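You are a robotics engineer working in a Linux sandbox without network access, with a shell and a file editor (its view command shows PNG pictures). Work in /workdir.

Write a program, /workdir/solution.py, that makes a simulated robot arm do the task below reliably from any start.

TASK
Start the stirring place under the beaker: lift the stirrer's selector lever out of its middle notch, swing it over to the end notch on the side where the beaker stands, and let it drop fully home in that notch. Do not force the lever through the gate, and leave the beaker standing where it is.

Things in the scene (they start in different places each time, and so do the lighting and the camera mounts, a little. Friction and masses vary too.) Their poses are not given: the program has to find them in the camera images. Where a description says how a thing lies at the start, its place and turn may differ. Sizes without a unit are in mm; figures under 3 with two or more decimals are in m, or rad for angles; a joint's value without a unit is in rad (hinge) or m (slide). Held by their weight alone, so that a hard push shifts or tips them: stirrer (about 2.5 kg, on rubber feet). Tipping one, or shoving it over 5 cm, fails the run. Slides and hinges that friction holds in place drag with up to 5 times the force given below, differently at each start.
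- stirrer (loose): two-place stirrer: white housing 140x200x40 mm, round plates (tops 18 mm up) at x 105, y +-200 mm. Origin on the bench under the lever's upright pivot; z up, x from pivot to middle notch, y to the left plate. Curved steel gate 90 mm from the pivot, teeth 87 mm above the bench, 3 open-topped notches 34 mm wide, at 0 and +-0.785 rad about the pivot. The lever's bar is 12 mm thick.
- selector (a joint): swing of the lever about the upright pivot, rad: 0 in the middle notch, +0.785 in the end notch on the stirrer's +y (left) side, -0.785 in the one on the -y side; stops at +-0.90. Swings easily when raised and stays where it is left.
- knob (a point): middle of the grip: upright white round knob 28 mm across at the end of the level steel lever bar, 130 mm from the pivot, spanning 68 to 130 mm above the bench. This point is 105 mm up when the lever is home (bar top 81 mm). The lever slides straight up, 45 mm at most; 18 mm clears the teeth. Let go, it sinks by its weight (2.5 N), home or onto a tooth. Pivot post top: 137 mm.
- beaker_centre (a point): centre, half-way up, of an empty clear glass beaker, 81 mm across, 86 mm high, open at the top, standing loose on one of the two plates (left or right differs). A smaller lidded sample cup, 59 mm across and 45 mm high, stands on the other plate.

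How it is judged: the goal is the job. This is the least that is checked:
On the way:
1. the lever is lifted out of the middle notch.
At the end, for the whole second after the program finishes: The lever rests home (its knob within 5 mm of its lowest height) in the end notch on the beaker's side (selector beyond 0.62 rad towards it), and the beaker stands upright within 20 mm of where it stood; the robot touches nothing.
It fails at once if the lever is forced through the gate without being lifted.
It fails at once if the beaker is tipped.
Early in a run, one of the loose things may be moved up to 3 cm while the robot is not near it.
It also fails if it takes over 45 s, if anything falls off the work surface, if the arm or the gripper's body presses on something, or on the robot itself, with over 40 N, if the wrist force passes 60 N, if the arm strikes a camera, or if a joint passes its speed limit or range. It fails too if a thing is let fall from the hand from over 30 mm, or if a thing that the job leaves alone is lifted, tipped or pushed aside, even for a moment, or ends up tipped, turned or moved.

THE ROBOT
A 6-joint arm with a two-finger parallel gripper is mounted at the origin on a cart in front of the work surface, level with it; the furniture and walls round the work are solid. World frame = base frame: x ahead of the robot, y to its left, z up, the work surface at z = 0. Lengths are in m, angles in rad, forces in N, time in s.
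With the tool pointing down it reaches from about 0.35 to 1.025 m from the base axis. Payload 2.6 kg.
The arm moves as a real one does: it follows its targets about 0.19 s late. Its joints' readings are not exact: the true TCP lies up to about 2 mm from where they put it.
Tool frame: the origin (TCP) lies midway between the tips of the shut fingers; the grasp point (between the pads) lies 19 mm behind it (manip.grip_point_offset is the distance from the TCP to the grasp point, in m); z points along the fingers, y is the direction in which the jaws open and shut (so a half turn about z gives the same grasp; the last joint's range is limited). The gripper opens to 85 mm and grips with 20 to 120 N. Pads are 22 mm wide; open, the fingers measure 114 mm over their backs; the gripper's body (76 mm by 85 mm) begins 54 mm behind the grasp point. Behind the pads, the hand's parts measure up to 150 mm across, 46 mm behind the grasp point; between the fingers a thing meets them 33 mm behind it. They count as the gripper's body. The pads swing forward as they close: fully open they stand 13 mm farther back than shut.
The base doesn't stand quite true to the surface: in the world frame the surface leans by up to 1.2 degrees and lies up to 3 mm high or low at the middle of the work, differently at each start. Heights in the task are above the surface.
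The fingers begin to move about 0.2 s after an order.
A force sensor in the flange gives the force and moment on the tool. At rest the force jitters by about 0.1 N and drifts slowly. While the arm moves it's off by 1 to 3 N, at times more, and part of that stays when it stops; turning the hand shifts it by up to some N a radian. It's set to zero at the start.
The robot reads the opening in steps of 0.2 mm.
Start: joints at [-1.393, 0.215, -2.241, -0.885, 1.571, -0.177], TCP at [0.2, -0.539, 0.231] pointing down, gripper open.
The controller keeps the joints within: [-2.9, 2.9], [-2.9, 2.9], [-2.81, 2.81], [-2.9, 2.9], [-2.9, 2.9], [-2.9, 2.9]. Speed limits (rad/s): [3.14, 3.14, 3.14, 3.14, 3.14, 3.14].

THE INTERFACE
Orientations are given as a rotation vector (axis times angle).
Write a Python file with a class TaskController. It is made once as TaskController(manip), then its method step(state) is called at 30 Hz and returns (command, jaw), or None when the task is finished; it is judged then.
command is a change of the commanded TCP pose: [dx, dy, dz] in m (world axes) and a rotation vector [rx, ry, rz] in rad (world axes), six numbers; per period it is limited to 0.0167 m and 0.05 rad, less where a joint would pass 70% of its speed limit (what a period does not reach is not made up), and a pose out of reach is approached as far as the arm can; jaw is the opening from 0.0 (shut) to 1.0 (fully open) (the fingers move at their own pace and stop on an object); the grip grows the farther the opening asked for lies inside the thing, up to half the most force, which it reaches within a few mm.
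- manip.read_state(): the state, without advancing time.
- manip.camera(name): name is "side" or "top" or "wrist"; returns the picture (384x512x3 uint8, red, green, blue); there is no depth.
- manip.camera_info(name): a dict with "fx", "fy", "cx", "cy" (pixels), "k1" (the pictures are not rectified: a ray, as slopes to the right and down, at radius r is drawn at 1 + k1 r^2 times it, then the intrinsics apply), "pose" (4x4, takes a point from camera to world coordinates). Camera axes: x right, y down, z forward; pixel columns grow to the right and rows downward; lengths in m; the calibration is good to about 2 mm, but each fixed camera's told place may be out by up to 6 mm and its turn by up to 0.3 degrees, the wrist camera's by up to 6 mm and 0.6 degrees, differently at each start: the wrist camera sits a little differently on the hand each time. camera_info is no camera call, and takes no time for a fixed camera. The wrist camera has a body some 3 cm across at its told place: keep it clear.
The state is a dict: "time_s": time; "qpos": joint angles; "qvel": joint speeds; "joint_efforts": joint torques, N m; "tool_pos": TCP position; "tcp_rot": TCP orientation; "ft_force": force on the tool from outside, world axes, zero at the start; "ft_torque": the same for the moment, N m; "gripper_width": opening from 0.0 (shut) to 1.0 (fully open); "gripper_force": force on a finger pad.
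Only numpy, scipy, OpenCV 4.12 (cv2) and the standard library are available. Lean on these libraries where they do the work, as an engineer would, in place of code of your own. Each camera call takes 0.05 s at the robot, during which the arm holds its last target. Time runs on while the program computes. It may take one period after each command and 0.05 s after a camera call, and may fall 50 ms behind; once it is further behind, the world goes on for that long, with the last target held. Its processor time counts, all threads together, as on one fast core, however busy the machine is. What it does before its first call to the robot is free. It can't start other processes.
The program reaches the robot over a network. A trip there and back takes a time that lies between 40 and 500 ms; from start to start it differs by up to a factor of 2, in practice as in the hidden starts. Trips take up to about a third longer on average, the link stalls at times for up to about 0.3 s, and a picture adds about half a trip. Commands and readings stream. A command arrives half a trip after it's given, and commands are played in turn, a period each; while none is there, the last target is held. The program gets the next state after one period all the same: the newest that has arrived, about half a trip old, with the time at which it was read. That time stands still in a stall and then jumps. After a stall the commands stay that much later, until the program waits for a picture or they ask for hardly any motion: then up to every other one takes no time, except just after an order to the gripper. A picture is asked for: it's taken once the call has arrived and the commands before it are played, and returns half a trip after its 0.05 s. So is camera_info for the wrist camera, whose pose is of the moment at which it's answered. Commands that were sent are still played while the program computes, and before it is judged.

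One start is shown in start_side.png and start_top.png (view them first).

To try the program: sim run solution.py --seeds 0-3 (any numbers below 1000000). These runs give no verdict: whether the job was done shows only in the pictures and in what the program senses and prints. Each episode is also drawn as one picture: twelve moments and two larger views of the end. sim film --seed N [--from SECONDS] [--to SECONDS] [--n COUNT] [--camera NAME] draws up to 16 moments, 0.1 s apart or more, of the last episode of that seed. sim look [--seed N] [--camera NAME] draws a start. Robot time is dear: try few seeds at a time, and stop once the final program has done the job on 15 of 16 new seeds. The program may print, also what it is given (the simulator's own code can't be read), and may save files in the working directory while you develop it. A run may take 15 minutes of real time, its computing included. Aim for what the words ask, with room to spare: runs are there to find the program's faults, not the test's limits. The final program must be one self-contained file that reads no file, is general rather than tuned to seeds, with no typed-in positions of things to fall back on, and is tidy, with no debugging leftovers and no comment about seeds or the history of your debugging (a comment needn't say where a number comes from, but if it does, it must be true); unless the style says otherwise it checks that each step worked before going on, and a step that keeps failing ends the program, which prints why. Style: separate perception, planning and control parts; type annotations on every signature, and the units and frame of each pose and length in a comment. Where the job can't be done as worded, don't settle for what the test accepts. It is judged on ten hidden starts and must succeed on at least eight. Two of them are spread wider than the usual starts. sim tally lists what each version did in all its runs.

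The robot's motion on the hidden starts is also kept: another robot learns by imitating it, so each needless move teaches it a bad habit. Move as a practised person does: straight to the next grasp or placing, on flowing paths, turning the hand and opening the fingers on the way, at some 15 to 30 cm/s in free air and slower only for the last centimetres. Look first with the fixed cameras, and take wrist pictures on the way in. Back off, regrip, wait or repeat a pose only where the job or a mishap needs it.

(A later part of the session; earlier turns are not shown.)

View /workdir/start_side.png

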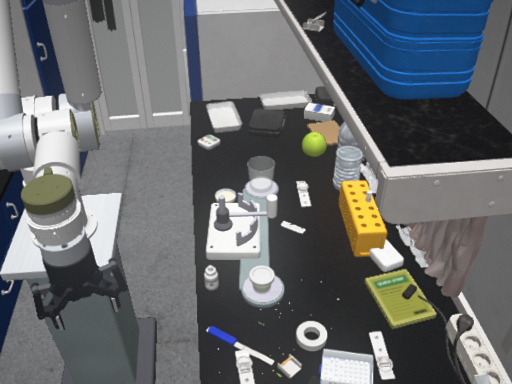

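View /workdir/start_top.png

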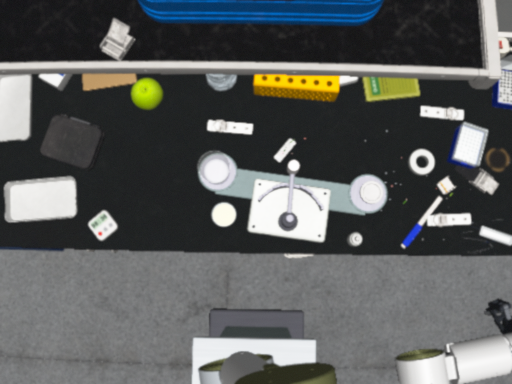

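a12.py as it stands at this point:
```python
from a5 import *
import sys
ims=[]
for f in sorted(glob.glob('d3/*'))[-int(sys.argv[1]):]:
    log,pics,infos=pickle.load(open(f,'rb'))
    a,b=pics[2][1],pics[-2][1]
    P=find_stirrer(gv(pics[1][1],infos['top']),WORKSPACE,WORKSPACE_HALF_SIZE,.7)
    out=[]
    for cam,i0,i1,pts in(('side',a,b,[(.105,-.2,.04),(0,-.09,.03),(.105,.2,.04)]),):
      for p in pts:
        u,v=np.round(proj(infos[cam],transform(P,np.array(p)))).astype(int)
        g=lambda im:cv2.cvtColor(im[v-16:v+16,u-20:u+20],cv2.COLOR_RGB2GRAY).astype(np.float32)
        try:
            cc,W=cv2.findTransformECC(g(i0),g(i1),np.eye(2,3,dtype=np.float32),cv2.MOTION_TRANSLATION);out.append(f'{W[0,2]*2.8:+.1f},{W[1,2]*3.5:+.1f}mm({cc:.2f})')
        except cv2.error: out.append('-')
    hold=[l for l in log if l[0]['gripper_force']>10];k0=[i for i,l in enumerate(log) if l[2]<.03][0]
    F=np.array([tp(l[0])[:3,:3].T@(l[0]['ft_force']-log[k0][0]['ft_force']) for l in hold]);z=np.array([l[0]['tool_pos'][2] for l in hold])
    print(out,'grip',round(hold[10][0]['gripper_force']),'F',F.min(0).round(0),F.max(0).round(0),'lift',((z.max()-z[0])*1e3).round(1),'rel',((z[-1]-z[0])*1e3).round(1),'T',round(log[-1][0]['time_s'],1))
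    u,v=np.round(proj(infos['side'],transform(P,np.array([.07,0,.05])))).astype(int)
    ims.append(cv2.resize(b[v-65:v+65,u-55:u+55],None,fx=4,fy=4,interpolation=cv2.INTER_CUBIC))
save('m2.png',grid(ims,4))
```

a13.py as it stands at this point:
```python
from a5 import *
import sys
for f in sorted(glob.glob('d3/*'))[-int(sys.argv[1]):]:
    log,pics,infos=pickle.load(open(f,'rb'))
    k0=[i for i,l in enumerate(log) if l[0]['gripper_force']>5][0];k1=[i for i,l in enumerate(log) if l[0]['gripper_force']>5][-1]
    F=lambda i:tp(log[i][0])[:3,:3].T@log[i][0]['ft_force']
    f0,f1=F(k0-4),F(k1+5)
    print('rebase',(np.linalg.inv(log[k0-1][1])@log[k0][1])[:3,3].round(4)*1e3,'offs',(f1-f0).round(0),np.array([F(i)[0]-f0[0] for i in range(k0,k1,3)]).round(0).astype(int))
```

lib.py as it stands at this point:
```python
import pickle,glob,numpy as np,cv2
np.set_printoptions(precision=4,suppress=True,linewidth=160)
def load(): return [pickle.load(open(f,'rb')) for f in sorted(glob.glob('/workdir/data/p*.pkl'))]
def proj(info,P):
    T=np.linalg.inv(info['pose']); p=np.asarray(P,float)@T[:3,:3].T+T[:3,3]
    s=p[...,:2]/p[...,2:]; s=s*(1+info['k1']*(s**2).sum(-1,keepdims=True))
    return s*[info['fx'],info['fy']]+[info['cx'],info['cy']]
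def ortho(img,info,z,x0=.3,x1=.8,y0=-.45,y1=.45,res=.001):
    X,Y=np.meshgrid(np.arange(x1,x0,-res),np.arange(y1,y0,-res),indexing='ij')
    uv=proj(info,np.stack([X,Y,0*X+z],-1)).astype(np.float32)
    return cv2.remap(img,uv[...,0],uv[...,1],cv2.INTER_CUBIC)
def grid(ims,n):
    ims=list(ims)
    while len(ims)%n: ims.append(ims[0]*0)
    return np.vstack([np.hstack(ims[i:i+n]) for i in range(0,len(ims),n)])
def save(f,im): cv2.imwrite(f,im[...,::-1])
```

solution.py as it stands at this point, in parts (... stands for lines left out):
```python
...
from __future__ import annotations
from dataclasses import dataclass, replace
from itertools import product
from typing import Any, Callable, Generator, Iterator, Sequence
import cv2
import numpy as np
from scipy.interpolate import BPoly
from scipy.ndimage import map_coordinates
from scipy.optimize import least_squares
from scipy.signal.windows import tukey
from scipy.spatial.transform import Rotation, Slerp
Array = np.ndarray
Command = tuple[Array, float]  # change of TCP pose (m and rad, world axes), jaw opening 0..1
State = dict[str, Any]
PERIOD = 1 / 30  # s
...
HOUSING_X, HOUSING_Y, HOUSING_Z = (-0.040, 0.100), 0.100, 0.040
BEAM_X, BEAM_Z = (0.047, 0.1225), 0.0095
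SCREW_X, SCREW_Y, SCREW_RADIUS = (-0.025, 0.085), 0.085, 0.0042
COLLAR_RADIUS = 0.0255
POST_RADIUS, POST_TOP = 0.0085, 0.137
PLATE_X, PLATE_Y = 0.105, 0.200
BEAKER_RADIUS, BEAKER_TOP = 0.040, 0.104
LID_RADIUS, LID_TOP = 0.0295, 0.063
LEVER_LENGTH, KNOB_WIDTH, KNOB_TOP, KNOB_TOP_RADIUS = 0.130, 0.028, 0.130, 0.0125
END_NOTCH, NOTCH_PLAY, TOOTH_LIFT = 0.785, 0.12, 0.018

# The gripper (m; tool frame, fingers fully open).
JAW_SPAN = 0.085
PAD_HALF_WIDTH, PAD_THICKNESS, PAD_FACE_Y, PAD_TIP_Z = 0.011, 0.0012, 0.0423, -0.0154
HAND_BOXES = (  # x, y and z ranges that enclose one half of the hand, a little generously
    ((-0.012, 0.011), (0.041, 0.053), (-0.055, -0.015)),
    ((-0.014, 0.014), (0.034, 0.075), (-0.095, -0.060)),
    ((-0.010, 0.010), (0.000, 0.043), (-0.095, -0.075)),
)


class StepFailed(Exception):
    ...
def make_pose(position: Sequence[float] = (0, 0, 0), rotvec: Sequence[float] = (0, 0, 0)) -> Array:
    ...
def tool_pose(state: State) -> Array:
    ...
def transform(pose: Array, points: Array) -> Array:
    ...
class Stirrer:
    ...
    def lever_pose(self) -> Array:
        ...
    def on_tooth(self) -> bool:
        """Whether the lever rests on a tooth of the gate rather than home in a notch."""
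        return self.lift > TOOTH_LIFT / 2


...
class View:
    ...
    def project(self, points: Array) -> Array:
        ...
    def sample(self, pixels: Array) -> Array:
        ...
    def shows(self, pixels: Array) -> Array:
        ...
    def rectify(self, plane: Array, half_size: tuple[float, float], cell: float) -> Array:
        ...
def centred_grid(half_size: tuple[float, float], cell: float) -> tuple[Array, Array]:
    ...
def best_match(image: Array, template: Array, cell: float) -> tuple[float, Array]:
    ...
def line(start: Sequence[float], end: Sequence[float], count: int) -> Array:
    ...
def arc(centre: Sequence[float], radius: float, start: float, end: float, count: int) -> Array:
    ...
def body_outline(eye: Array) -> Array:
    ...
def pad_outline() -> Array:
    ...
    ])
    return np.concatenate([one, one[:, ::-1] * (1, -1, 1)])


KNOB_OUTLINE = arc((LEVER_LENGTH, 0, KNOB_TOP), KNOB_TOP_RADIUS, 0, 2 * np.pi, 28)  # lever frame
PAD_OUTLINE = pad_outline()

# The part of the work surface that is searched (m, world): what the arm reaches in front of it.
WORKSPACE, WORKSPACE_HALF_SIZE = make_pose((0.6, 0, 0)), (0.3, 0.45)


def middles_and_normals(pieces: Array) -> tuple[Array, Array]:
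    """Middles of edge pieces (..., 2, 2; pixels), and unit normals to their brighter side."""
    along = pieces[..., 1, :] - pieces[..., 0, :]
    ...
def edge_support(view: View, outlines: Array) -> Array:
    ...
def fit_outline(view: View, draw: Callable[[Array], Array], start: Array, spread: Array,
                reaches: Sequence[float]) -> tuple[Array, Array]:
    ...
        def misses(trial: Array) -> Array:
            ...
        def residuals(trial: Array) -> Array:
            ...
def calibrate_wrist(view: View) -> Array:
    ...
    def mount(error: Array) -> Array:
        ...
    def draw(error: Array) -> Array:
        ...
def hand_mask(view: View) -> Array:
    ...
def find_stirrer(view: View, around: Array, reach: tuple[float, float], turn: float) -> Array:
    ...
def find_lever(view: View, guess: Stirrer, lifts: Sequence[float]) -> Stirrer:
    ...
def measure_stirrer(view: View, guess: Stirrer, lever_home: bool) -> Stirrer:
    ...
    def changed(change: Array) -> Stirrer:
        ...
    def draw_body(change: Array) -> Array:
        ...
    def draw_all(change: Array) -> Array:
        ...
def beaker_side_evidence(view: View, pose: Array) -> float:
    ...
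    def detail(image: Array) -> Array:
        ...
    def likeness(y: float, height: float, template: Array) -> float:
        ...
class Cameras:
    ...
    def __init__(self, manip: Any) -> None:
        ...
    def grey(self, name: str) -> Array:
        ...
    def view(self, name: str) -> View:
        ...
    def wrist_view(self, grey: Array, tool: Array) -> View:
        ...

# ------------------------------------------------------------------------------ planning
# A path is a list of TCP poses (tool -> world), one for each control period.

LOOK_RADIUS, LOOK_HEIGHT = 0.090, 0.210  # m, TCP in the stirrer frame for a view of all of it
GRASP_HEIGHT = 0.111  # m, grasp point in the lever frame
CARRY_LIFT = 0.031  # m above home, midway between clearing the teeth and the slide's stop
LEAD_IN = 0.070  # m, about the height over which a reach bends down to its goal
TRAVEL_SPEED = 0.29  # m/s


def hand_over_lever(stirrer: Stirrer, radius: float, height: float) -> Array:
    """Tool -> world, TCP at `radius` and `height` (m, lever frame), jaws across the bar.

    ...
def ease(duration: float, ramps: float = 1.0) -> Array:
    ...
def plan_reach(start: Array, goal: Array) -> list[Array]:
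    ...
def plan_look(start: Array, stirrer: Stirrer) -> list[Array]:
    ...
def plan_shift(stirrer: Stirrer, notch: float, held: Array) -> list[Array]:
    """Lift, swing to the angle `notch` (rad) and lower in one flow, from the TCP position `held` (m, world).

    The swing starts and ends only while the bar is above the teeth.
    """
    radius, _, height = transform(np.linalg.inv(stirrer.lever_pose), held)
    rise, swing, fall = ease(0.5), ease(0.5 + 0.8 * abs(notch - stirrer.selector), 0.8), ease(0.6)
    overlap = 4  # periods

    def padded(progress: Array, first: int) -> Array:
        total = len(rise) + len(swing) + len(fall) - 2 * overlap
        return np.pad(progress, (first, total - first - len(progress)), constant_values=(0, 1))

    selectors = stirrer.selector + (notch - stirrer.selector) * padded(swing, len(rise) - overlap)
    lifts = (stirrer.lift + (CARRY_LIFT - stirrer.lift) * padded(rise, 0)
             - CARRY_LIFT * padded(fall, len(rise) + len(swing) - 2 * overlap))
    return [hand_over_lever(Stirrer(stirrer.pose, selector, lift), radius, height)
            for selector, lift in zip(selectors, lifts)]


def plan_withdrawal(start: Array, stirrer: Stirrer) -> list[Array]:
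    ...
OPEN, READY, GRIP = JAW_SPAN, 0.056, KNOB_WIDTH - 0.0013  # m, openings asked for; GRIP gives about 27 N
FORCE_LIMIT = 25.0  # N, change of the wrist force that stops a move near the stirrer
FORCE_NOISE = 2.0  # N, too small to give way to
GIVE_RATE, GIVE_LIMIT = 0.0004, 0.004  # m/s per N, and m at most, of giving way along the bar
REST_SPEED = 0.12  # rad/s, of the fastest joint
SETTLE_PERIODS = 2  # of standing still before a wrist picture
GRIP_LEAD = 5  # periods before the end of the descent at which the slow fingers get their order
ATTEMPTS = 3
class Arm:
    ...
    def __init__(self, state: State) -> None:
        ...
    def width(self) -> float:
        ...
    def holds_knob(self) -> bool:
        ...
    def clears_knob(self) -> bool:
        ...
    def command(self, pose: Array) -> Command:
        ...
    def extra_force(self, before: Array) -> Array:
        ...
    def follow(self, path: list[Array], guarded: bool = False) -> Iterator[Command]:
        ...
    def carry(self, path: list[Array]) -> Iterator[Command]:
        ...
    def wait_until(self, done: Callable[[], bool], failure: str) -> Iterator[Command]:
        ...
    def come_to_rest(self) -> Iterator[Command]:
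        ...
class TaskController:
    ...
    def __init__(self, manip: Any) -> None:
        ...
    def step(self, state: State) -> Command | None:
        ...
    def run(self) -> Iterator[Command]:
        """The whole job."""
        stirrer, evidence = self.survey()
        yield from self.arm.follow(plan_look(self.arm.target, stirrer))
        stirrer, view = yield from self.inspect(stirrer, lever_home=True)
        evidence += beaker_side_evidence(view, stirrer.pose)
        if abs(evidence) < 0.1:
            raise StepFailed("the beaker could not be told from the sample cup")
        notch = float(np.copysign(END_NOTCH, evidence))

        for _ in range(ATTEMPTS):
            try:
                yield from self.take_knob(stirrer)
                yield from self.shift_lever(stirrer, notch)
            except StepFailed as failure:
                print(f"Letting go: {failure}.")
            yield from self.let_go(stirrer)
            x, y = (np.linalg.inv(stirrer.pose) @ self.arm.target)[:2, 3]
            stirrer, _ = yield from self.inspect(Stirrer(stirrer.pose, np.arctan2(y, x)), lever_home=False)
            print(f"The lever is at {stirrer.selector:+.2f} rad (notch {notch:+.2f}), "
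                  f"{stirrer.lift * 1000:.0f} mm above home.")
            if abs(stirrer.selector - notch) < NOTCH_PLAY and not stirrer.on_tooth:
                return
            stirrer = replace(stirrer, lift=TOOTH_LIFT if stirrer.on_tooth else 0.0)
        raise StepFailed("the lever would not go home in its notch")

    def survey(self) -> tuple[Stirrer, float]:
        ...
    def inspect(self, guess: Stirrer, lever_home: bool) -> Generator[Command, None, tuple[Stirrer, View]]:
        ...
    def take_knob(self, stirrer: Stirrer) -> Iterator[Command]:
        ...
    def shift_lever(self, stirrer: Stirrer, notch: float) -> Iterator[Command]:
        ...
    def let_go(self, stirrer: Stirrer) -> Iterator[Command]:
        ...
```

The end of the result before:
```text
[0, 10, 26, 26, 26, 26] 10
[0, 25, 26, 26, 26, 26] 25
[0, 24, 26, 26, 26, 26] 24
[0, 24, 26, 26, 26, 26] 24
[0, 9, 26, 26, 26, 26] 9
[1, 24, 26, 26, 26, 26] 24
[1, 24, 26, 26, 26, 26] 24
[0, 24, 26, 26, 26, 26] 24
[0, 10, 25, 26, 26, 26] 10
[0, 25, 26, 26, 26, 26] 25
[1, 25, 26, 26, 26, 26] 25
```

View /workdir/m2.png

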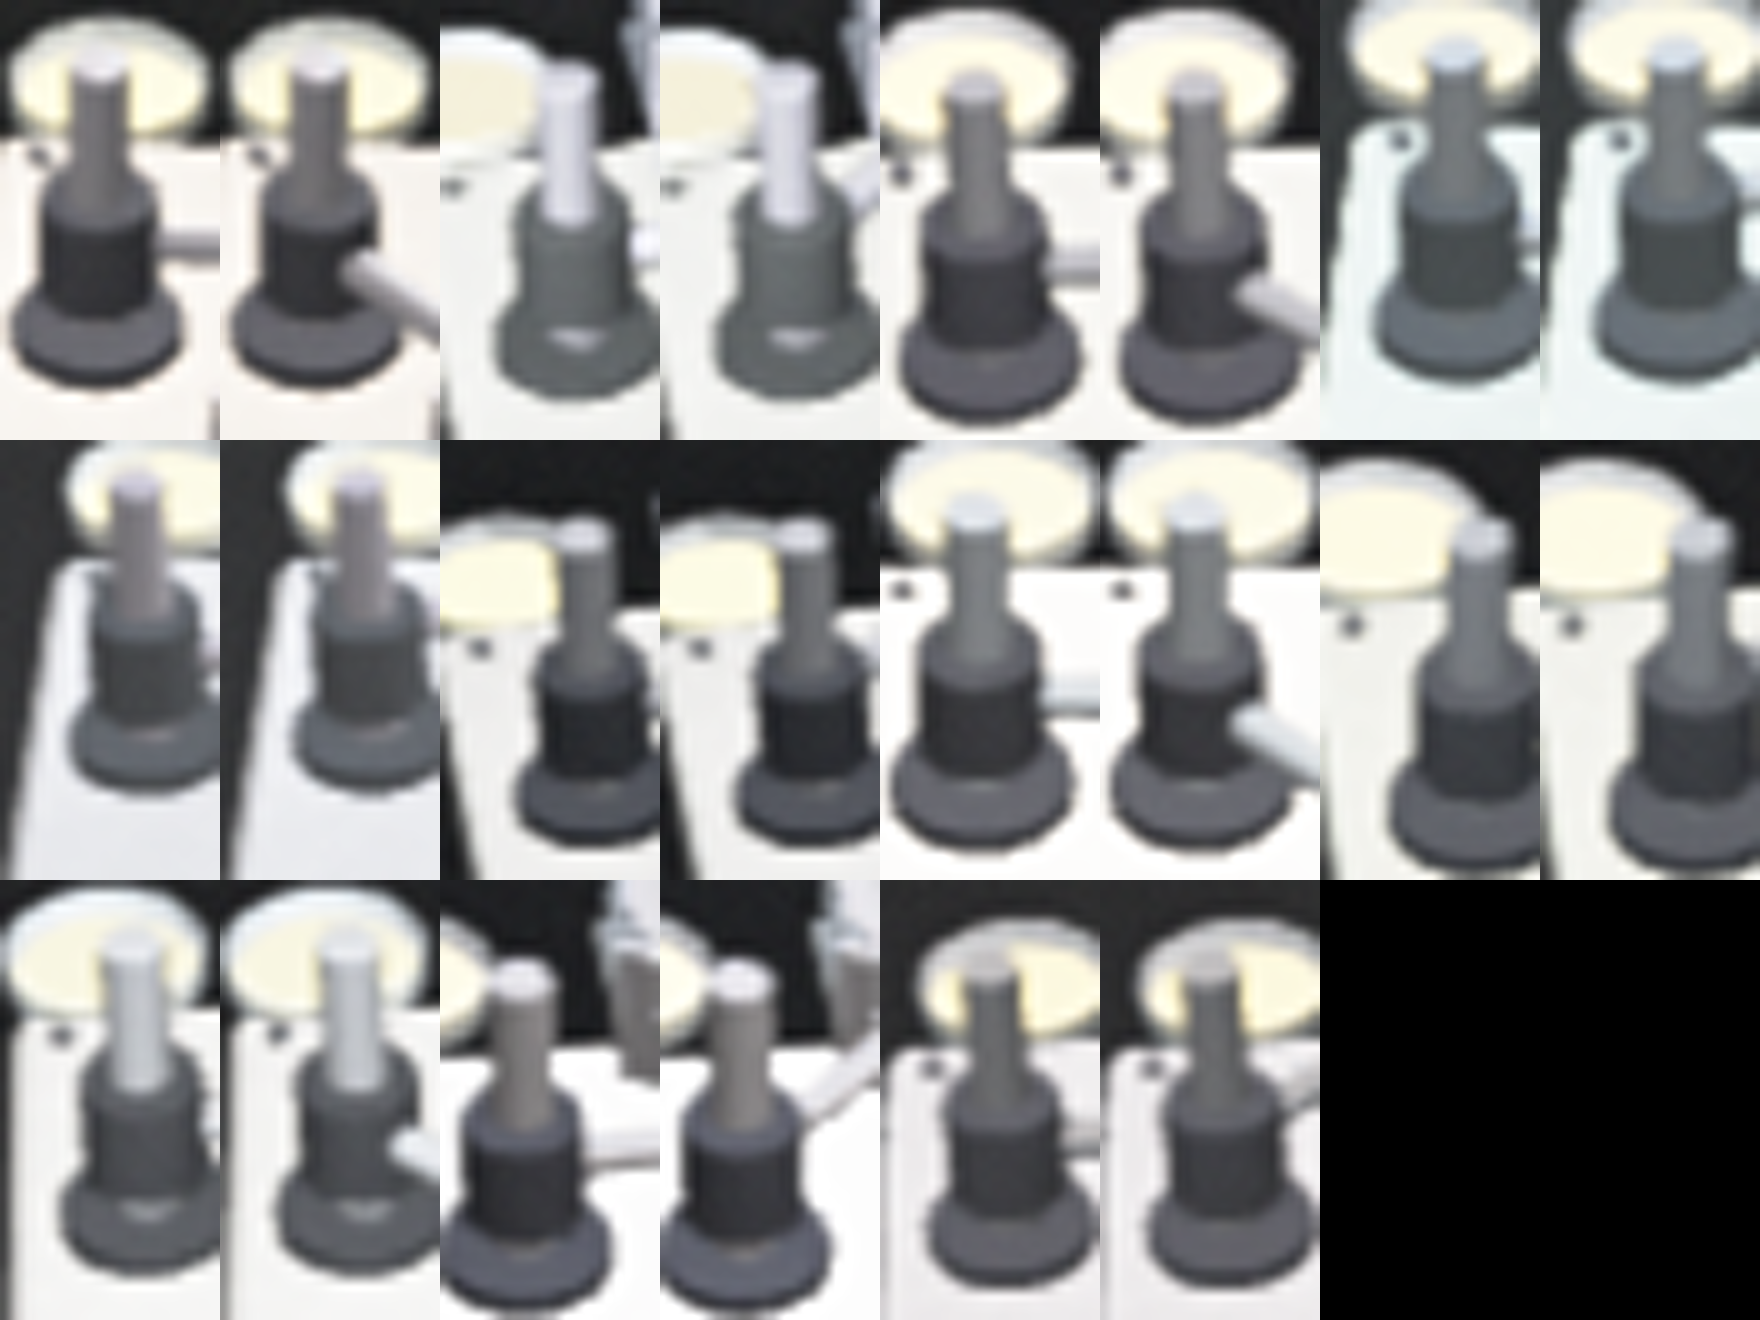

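```bash
cd /workdir; python3 - <<'E'
s=open('solution.py').read()
def rep(a,b):
    global s
    assert a in s,a
    s=s.replace(a,b)
rep('''            print(f"The lever is at {stirrer.selector:+.2f} rad (notch {notch:+.2f}), "
                  f"{stirrer.lift * 1000:.0f} mm above home.")''','''            print(f"The lever rests {'on a tooth' if stirrer.on_tooth else 'home'} at "
                  f"{stirrer.selector:+.2f} rad; the beaker's notch is at {notch:+.2f} rad.")''')
rep("self.lift > TOOTH_LIFT / 2","self.lift > 0.6 * TOOTH_LIFT")
rep("that enclose one half of the hand, a little generously","of boxes that cover one half of the hand in wrist pictures")
rep("The part of the work surface that is searched (m, world): what the arm reaches in front of it.","The area in front of the robot that is searched: its middle (a pose -> world) and half sizes (m).")
open('solution.py','w').write(s)
E
cat solution.py - logtail.py > f1.py <<E


_sv=TaskController.survey
def _survey(s):
    st,e=_sv(s); return Stirrer(st.pose@make_pose((0.033,0,0))),e
TaskController.survey=_survey
E
cat solution.py logtail.py > dev.py; sim run f1.py --seeds 30; sim run dev.py --seeds 20; python3 a12.py 2; python3 a13.py 2
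```

```text
seed 30: ran (11.36 s, 0.11 s of it while the program computed)
  peaks (forces smoothed over 0.04 s; joint_speed as a share of its limit): {'wrist_N': 16.45, 'joint_speed': 0.27}
  printed:
    The lever rests home at -0.74 rad; the beaker's notch is at -0.79 rad.
seed 30 drawn, picture: /workdir/pics/film_31_30.png
1 run
seed 20: ran (10.81 s, 0.14 s of it while the program computed)
  peaks (forces smoothed over 0.04 s; joint_speed as a share of its limit): {'wrist_N': 9.33, 'joint_speed': 0.29}
  printed:
    The lever rests home at +0.77 rad; the beaker's notch is at +0.79 rad.
seed 20 drawn, picture: /workdir/pics/film_32_20.png
1 run
['-1.2,-0.2mm(0.98)', '-0.6,-0.1mm(1.00)', '+1.6,+1.1mm(0.67)'] grip 26 F [-11.  -3. -14.] [14.  4.  5.] lift 27.0 rel -0.3 T 9.1
['-0.0,+0.0mm(1.00)', '-0.0,-0.0mm(1.00)', '-0.1,-0.2mm(1.00)'] grip 26 F [-10.  -1.  -5.] [6. 3. 4.] lift 29.6 rel 2.1 T 8.9
rebase [ 1.3  0.  -0.2] offs [ 0. -2. -1.] [  1   1   2   2   4  13  10   9  10  12   9   3   7   8   8   9   7   6   3  -2  -1  -2  -2 -10]
rebase [ 0.9  0.  -0.2] offs [-2. -1.  1.] [ -1  -2  -3  -3   6   2  -3  -4  -3  -6  -8  -7  -6  -7  -7  -8  -8  -8 -11 -11  -9  -9  -8]
```

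```bash
cd /workdir; python3 - <<'E'
s=open('solution.py').read()
def rep(a,b):
    global s
    assert a in s,a
    s=s.replace(a,b)
rep("LEAD_IN = 0.070","RELEASE_LIFT = 0.0015  # m above home, from where the lever drops by its own weight\nLEAD_IN = 0.070")
rep("- CARRY_LIFT * padded(fall","+ (RELEASE_LIFT - CARRY_LIFT) * padded(fall")
open('solution.py','w').write(s)
E
sim run solution.py --seeds 100-107 | grep -v printed
```

```text
seed 100: ran (11.36 s, 0.05 s of it while the program computed)
  peaks (forces smoothed over 0.04 s; joint_speed as a share of its limit): {'wrist_N': 7.12, 'joint_speed': 0.28}
    The lever rests home at -0.75 rad; the beaker's notch is at -0.79 rad.
seed 101: ran (11.21 s, 0.12 s of it while the program computed)
  peaks (forces smoothed over 0.04 s; joint_speed as a share of its limit): {'wrist_N': 7.84, 'joint_speed': 0.29}
    The lever rests home at +0.78 rad; the beaker's notch is at +0.79 rad.
seed 102: ran (11.22 s, 0.06 s of it while the program computed)
  peaks (forces smoothed over 0.04 s; joint_speed as a share of its limit): {'wrist_N': 8.11, 'joint_speed': 0.31}
    The lever rests home at -0.74 rad; the beaker's notch is at -0.79 rad.
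seed 103: ran (11.1 s, 0.1 s of it while the program computed)
  peaks (forces smoothed over 0.04 s; joint_speed as a share of its limit): {'wrist_N': 8.73, 'joint_speed': 0.3}
    The lever rests home at +0.78 rad; the beaker's notch is at +0.79 rad.
seed 104: ran (10.07 s, 0.1 s of it while the program computed)
  peaks (forces smoothed over 0.04 s; joint_speed as a share of its limit): {'wrist_N': 8.64, 'joint_speed': 0.29}
    The lever rests home at +0.77 rad; the beaker's notch is at +0.79 rad.
seed 105: ran (10.53 s, 0.05 s of it while the program computed)
  peaks (forces smoothed over 0.04 s; joint_speed as a share of its limit): {'wrist_N': 7.67, 'joint_speed': 0.28}
    The lever rests home at -0.75 rad; the beaker's notch is at -0.79 rad.
seed 106: ran (10.61 s, 0.33 s of it while the program computed)
  peaks (forces smoothed over 0.04 s; joint_speed as a share of its limit): {'wrist_N': 9.49, 'joint_speed': 0.3}
    The lever rests home at +0.77 rad; the beaker's notch is at +0.79 rad.
seed 107: ran (10.77 s, 0.1 s of it while the program computed)
  peaks (forces smoothed over 0.04 s; joint_speed as a share of its limit): {'wrist_N': 7.97, 'joint_speed': 0.3}
    The lever rests home at +0.79 rad; the beaker's notch is at +0.79 rad.
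seed 100 drawn, picture: /workdir/pics/film_40_100.png
seed 101 drawn, picture: /workdir/pics/film_40_101.png
seed 102 drawn, picture: /workdir/pics/film_40_102.png
seed 103 drawn, picture: /workdir/pics/film_40_103.png
seed 104 drawn, picture: /workdir/pics/film_40_104.png
seed 105 drawn, picture: /workdir/pics/film_40_105.png
seed 106 drawn, picture: /workdir/pics/film_40_106.png
seed 107 drawn, picture: /workdir/pics/film_40_107.png
8 run
```

```bash
cd /workdir; sim run solution.py --seeds 108-115 | grep -v -e printed -e drawn; python3 - <<'E'
import cv2,glob,numpy as np
from lib import grid
ims=[]
for s in range(100,116):
    im=cv2.imread(glob.glob(f'pics/film_*_{s}.png')[0]); w=im[675+20:675+380,110:520].copy()
    side=cv2.resize(im[450+55:450+185,900+115:900+215],(277,360),interpolation=cv2.INTER_CUBIC)
    o=np.hstack([w,side]);cv2.putText(o,str(s),(5,25),0,.8,(0,255,255),2);ims.append(o)
cv2.imwrite('m.png',grid(ims[:9],3));cv2.imwrite('m2.png',grid(ims[9:],3))
E
sim film --seed 103 --from 3.4 --to 9.4 --n 16 --camera wrist; sim tally | tail -8
```

View /workdir/m.png

View /workdir/m2.png

```text
seed 108: ran (10.81 s, 0.24 s of it while the program computed)
  peaks (forces smoothed over 0.04 s; joint_speed as a share of its limit): {'wrist_N': 9.95, 'joint_speed': 0.29}
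    The lever rests home at +0.78 rad; the beaker's notch is at +0.79 rad.
seed 109: ran (10.95 s, 0.12 s of it while the program computed)
  peaks (forces smoothed over 0.04 s; joint_speed as a share of its limit): {'wrist_N': 8.14, 'joint_speed': 0.29}
    The lever rests home at +0.76 rad; the beaker's notch is at +0.79 rad.
seed 110: ran (11.37 s, 0.1 s of it while the program computed)
  peaks (forces smoothed over 0.04 s; joint_speed as a share of its limit): {'wrist_N': 8.33, 'joint_speed': 0.3}
    The lever rests home at -0.75 rad; the beaker's notch is at -0.79 rad.
seed 111: ran (10.15 s, 0.13 s of it while the program computed)
  peaks (forces smoothed over 0.04 s; joint_speed as a share of its limit): {'wrist_N': 9.88, 'joint_speed': 0.3}
    The lever rests home at +0.78 rad; the beaker's notch is at +0.79 rad.
seed 112: ran (10.99 s, 0.05 s of it while the program computed)
  peaks (forces smoothed over 0.04 s; joint_speed as a share of its limit): {'wrist_N': 7.67, 'joint_speed': 0.31}
    The lever rests home at +0.78 rad; the beaker's notch is at +0.79 rad.
seed 113: ran (10.22 s, 0.05 s of it while the program computed)
  peaks (forces smoothed over 0.04 s; joint_speed as a share of its limit): {'wrist_N': 7.88, 'joint_speed': 0.29}
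    The lever rests home at -0.75 rad; the beaker's notch is at -0.79 rad.
seed 114: ran (10.02 s, 0.05 s of it while the program computed)
  peaks (forces smoothed over 0.04 s; joint_speed as a share of its limit): {'wrist_N': 7.83, 'joint_speed': 0.27}
    The lever rests home at +0.78 rad; the beaker's notch is at +0.79 rad.
seed 115: ran (10.77 s, 0.12 s of it while the program computed)
  peaks (forces smoothed over 0.04 s; joint_speed as a share of its limit): {'wrist_N': 8.6, 'joint_speed': 0.28}
    The lever rests home at +0.77 rad; the beaker's notch is at +0.79 rad.
8 run
picture: /workdir/pics/part_0_103.png
version 5, dev.py: 1 runs, on seeds 0; peak wrist force 8 N, highest fall 0 mm, largest shift of a thing to be left alone 0 mm
version 6, dev.py: 8 runs, on seeds 20-27; peak wrist force 13 N, highest fall 0 mm, largest shift of a thing to be left alone 2 mm
version 7, f1.py: 1 runs, on seeds 30; peak wrist force 14 N, highest fall 0 mm, largest shift of a thing to be left alone 1 mm
version 8, f2.py: 1 runs, on seeds 31; peak wrist force 13 N, highest fall 0 mm, largest shift of a thing to be left alone 0 mm
version 9, f3.py: 1 runs, on seeds 32; peak wrist force 8 N, highest fall 0 mm, largest shift of a thing to be left alone 0 mm
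version 10, f1.py: 1 runs, on seeds 30; peak wrist force 16 N, highest fall 0 mm, largest shift of a thing to be left alone 1 mm
version 11, dev.py: 1 runs, on seeds 20; peak wrist force 9 N, highest fall 0 mm, largest shift of a thing to be left alone 0 mm
version 12, solution.py as it stands: 16 runs, on seeds 100-115; peak wrist force 10 N, highest fall 0 mm, largest shift of a thing to be left alone 0 mm
```

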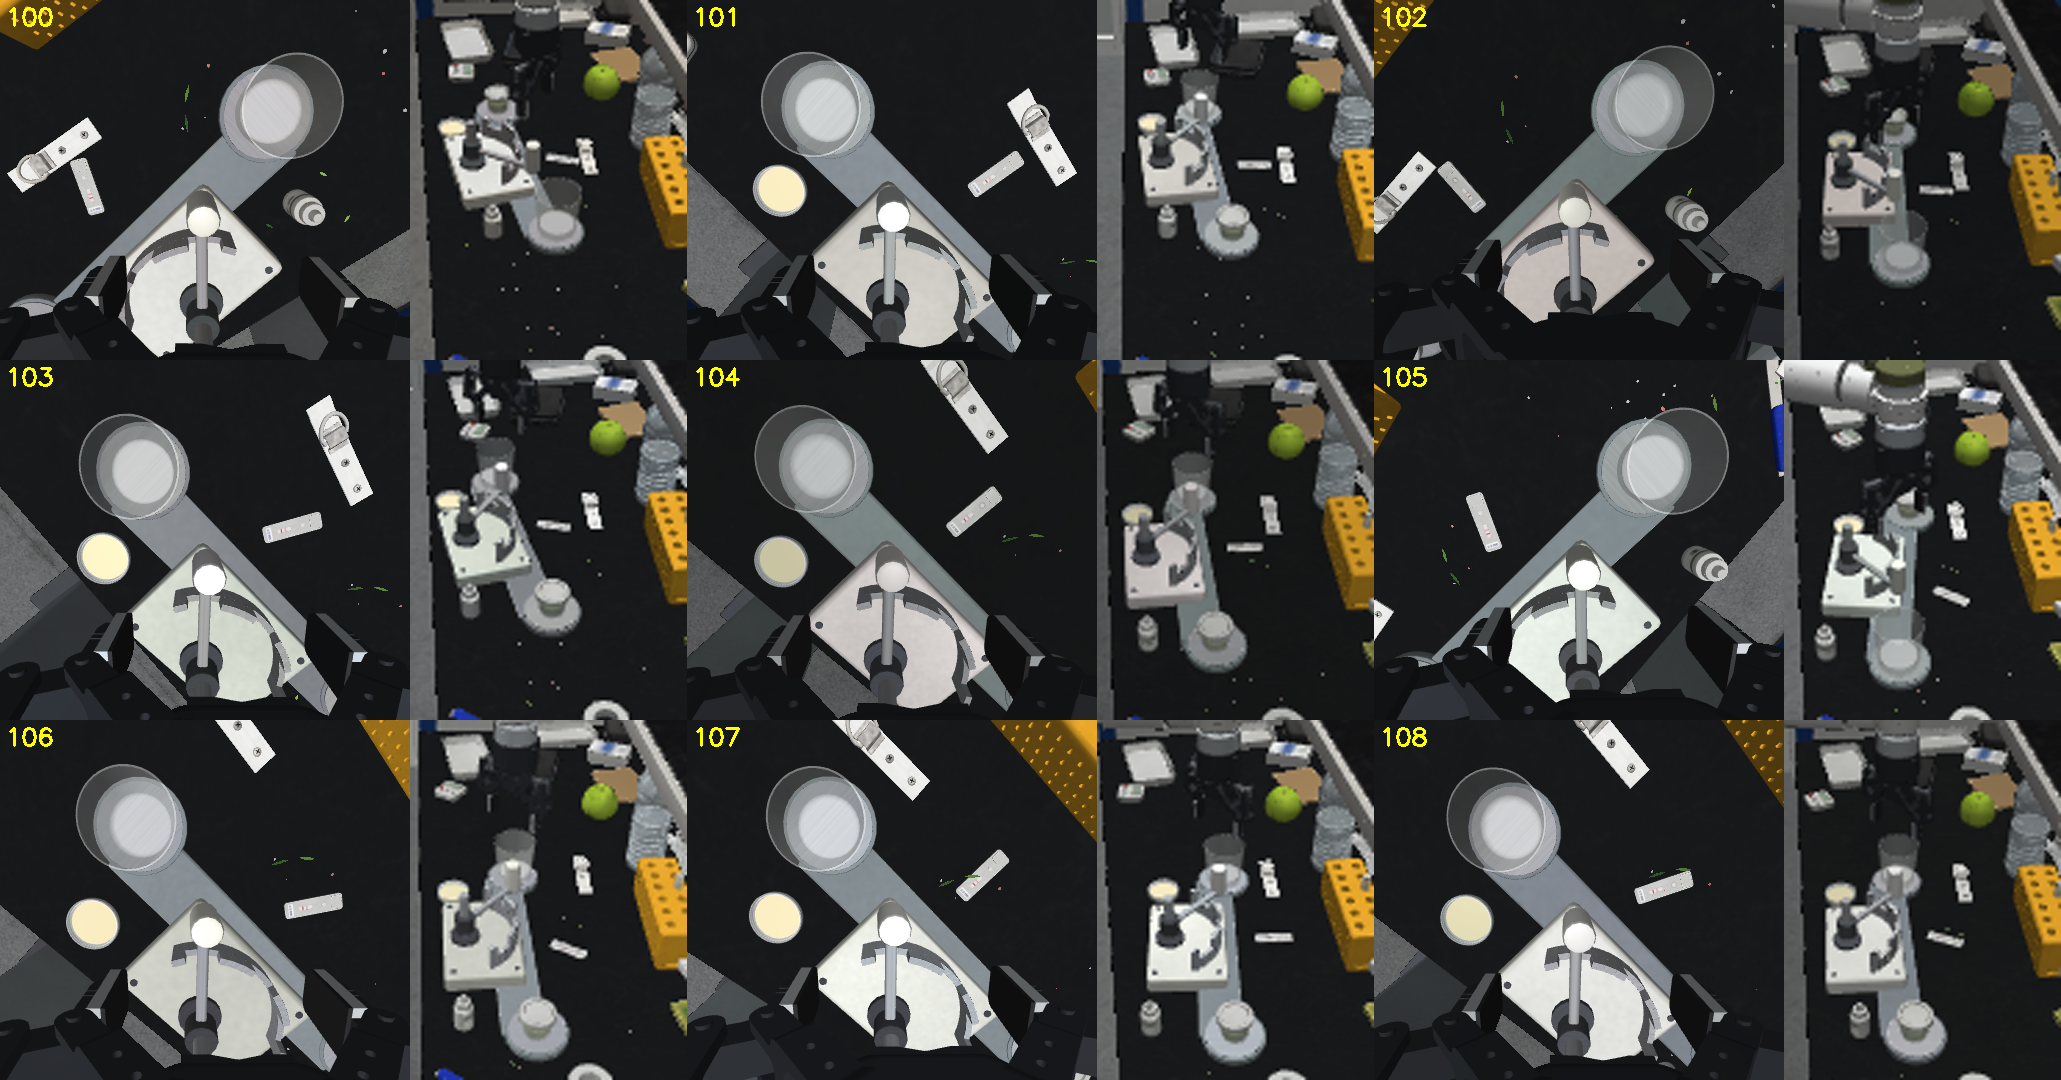

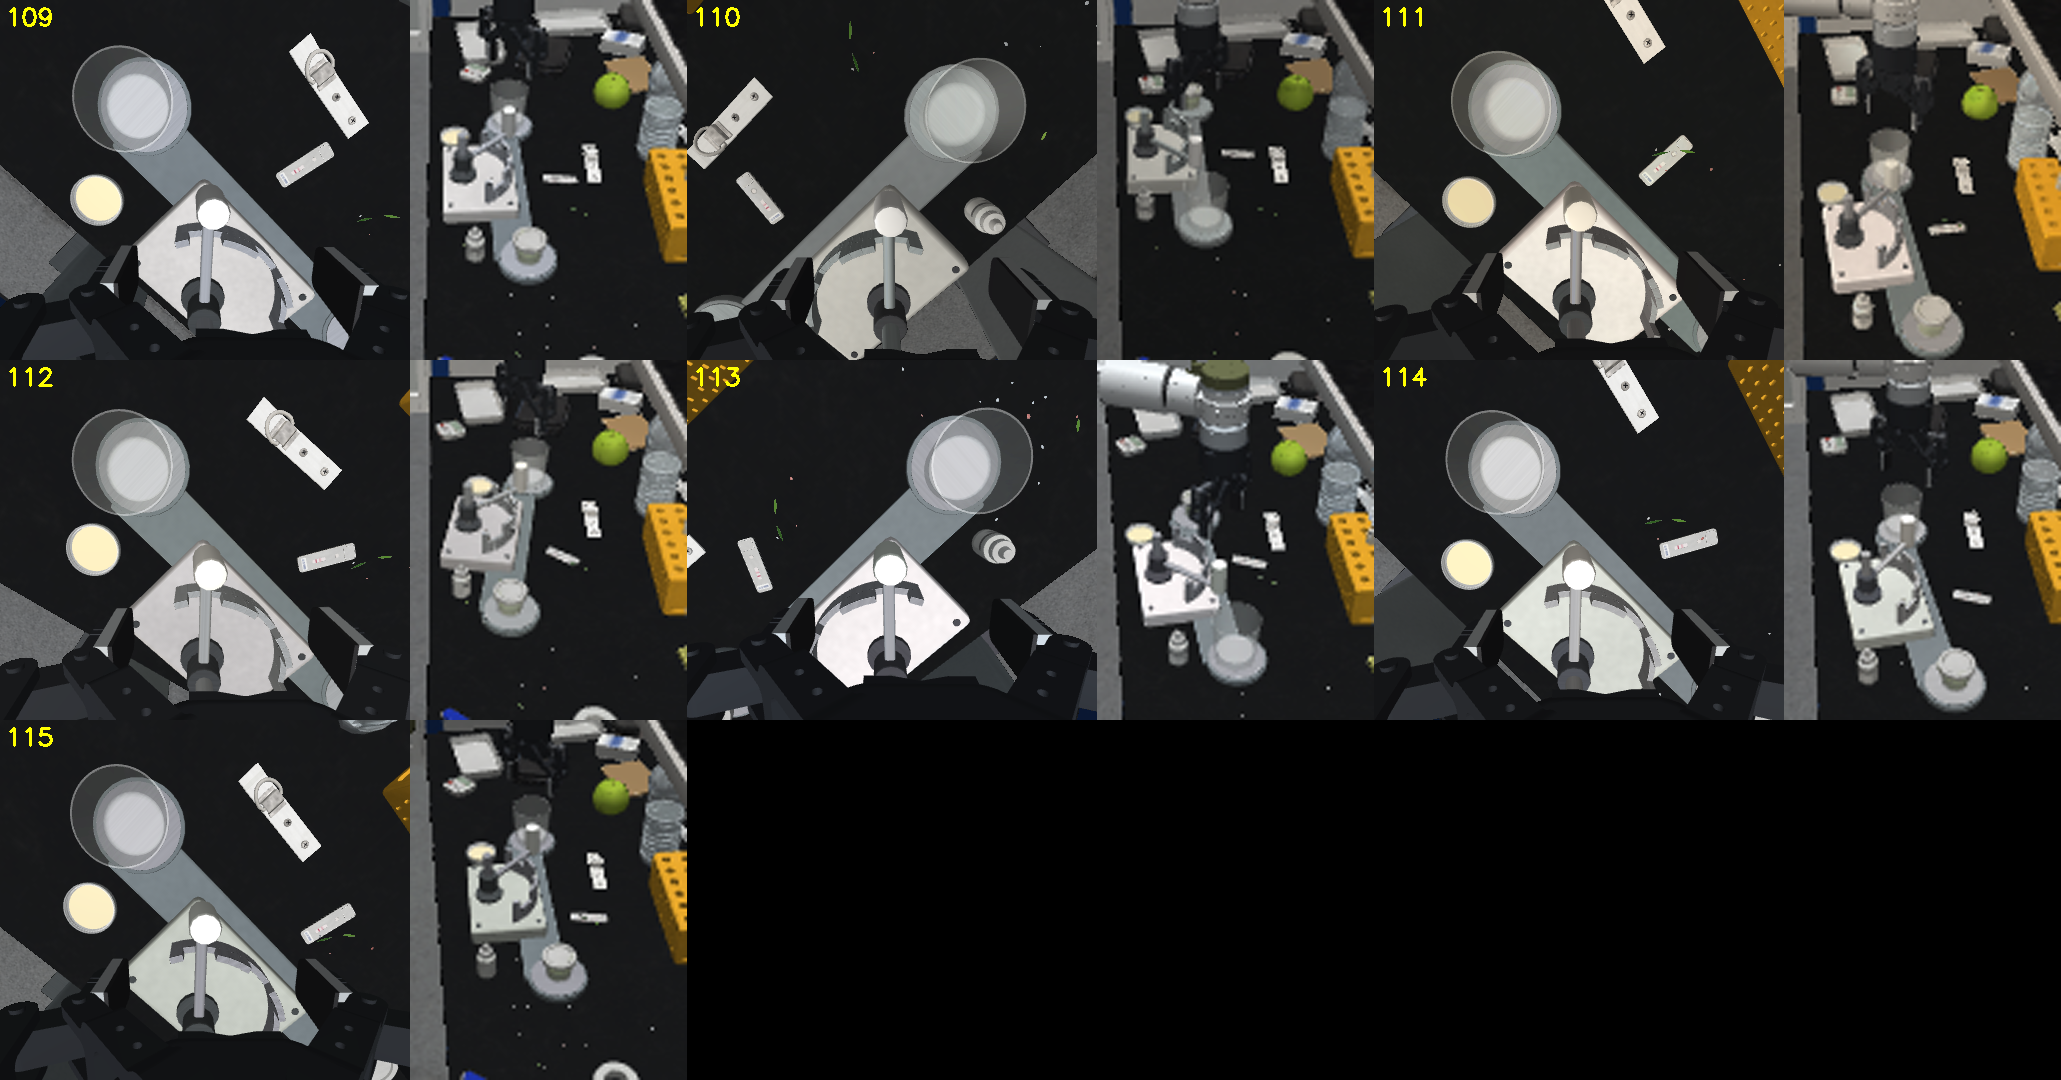

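View /workdir/pics/part_0_103.png

```bash
cd /workdir; python3 - <<'E'
import ast,re
s=open('solution.py').read();t=ast.parse(s)
for n in ast.walk(t):
    if isinstance(n,ast.FunctionDef):
        if n.returns is None or any(a.annotation is None and a.arg!='self' for a in n.args.args): print('unannotated',n.name)
        if len(re.findall(r'\b'+n.name+r'\b',s))<2: print('unused',n.name)
print([w for w in set(re.findall(r'\b[A-Z][A-Z_]{3,}\b',s)) if len(re.findall(r'\b'+w+r'\b',s))<2], re.findall(r'seed|open\(|pickle',s), max(map(len,s.splitlines())))
E
mkdir -p dev && mv a*.py f[123].py dev.py lib.py logtail.py probe*.py m.png m2.png data d2 d3 dev/; rm -rf __pycache__; ls; sim tally
```

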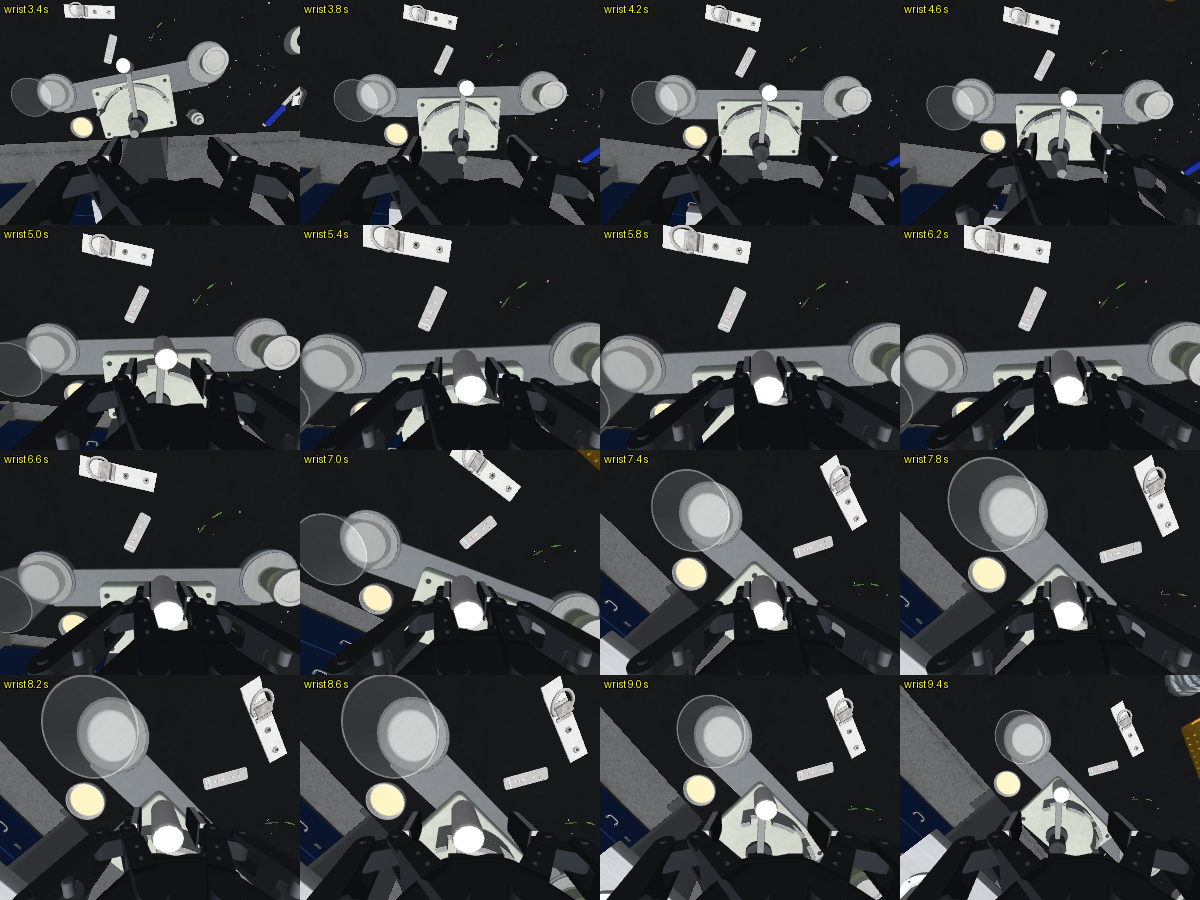

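```text
['INTER_LINEAR', 'BORDER_REPLICATE', 'TM_CCOEFF_NORMED'] [] 110
dev
pics
solution.py
start_side.png
start_top.png
version 1, probe.py: 2 runs, on seeds 0-1; peak wrist force 1 N, highest fall 0 mm, largest shift of a thing to be left alone 0 mm
version 2, probe.py: 12 runs, on seeds 2-13; peak wrist force 1 N, highest fall 0 mm, largest shift of a thing to be left alone 0 mm
version 3, probe2.py: 2 runs, on seeds 0-1; peak wrist force 2 N, highest fall 0 mm, largest shift of a thing to be left alone 0 mm
version 4, dev.py: 2 runs, on seeds 0,6; peak wrist force 13 N, highest fall 0 mm, largest shift of a thing to be left alone 1 mm
version 5, dev.py: 1 runs, on seeds 0; peak wrist force 8 N, highest fall 0 mm, largest shift of a thing to be left alone 0 mm
version 6, dev.py: 8 runs, on seeds 20-27; peak wrist force 13 N, highest fall 0 mm, largest shift of a thing to be left alone 2 mm
version 7, f1.py: 1 runs, on seeds 30; peak wrist force 14 N, highest fall 0 mm, largest shift of a thing to be left alone 1 mm
version 8, f2.py: 1 runs, on seeds 31; peak wrist force 13 N, highest fall 0 mm, largest shift of a thing to be left alone 0 mm
version 9, f3.py: 1 runs, on seeds 32; peak wrist force 8 N, highest fall 0 mm, largest shift of a thing to be left alone 0 mm
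version 10, f1.py: 1 runs, on seeds 30; peak wrist force 16 N, highest fall 0 mm, largest shift of a thing to be left alone 1 mm
version 11, dev.py: 1 runs, on seeds 20; peak wrist force 9 N, highest fall 0 mm, largest shift of a thing to be left alone 0 mm
version 12, solution.py as it stands: 16 runs, on seeds 100-115; peak wrist force 10 N, highest fall 0 mm, largest shift of a thing to be left alone 0 mm
```

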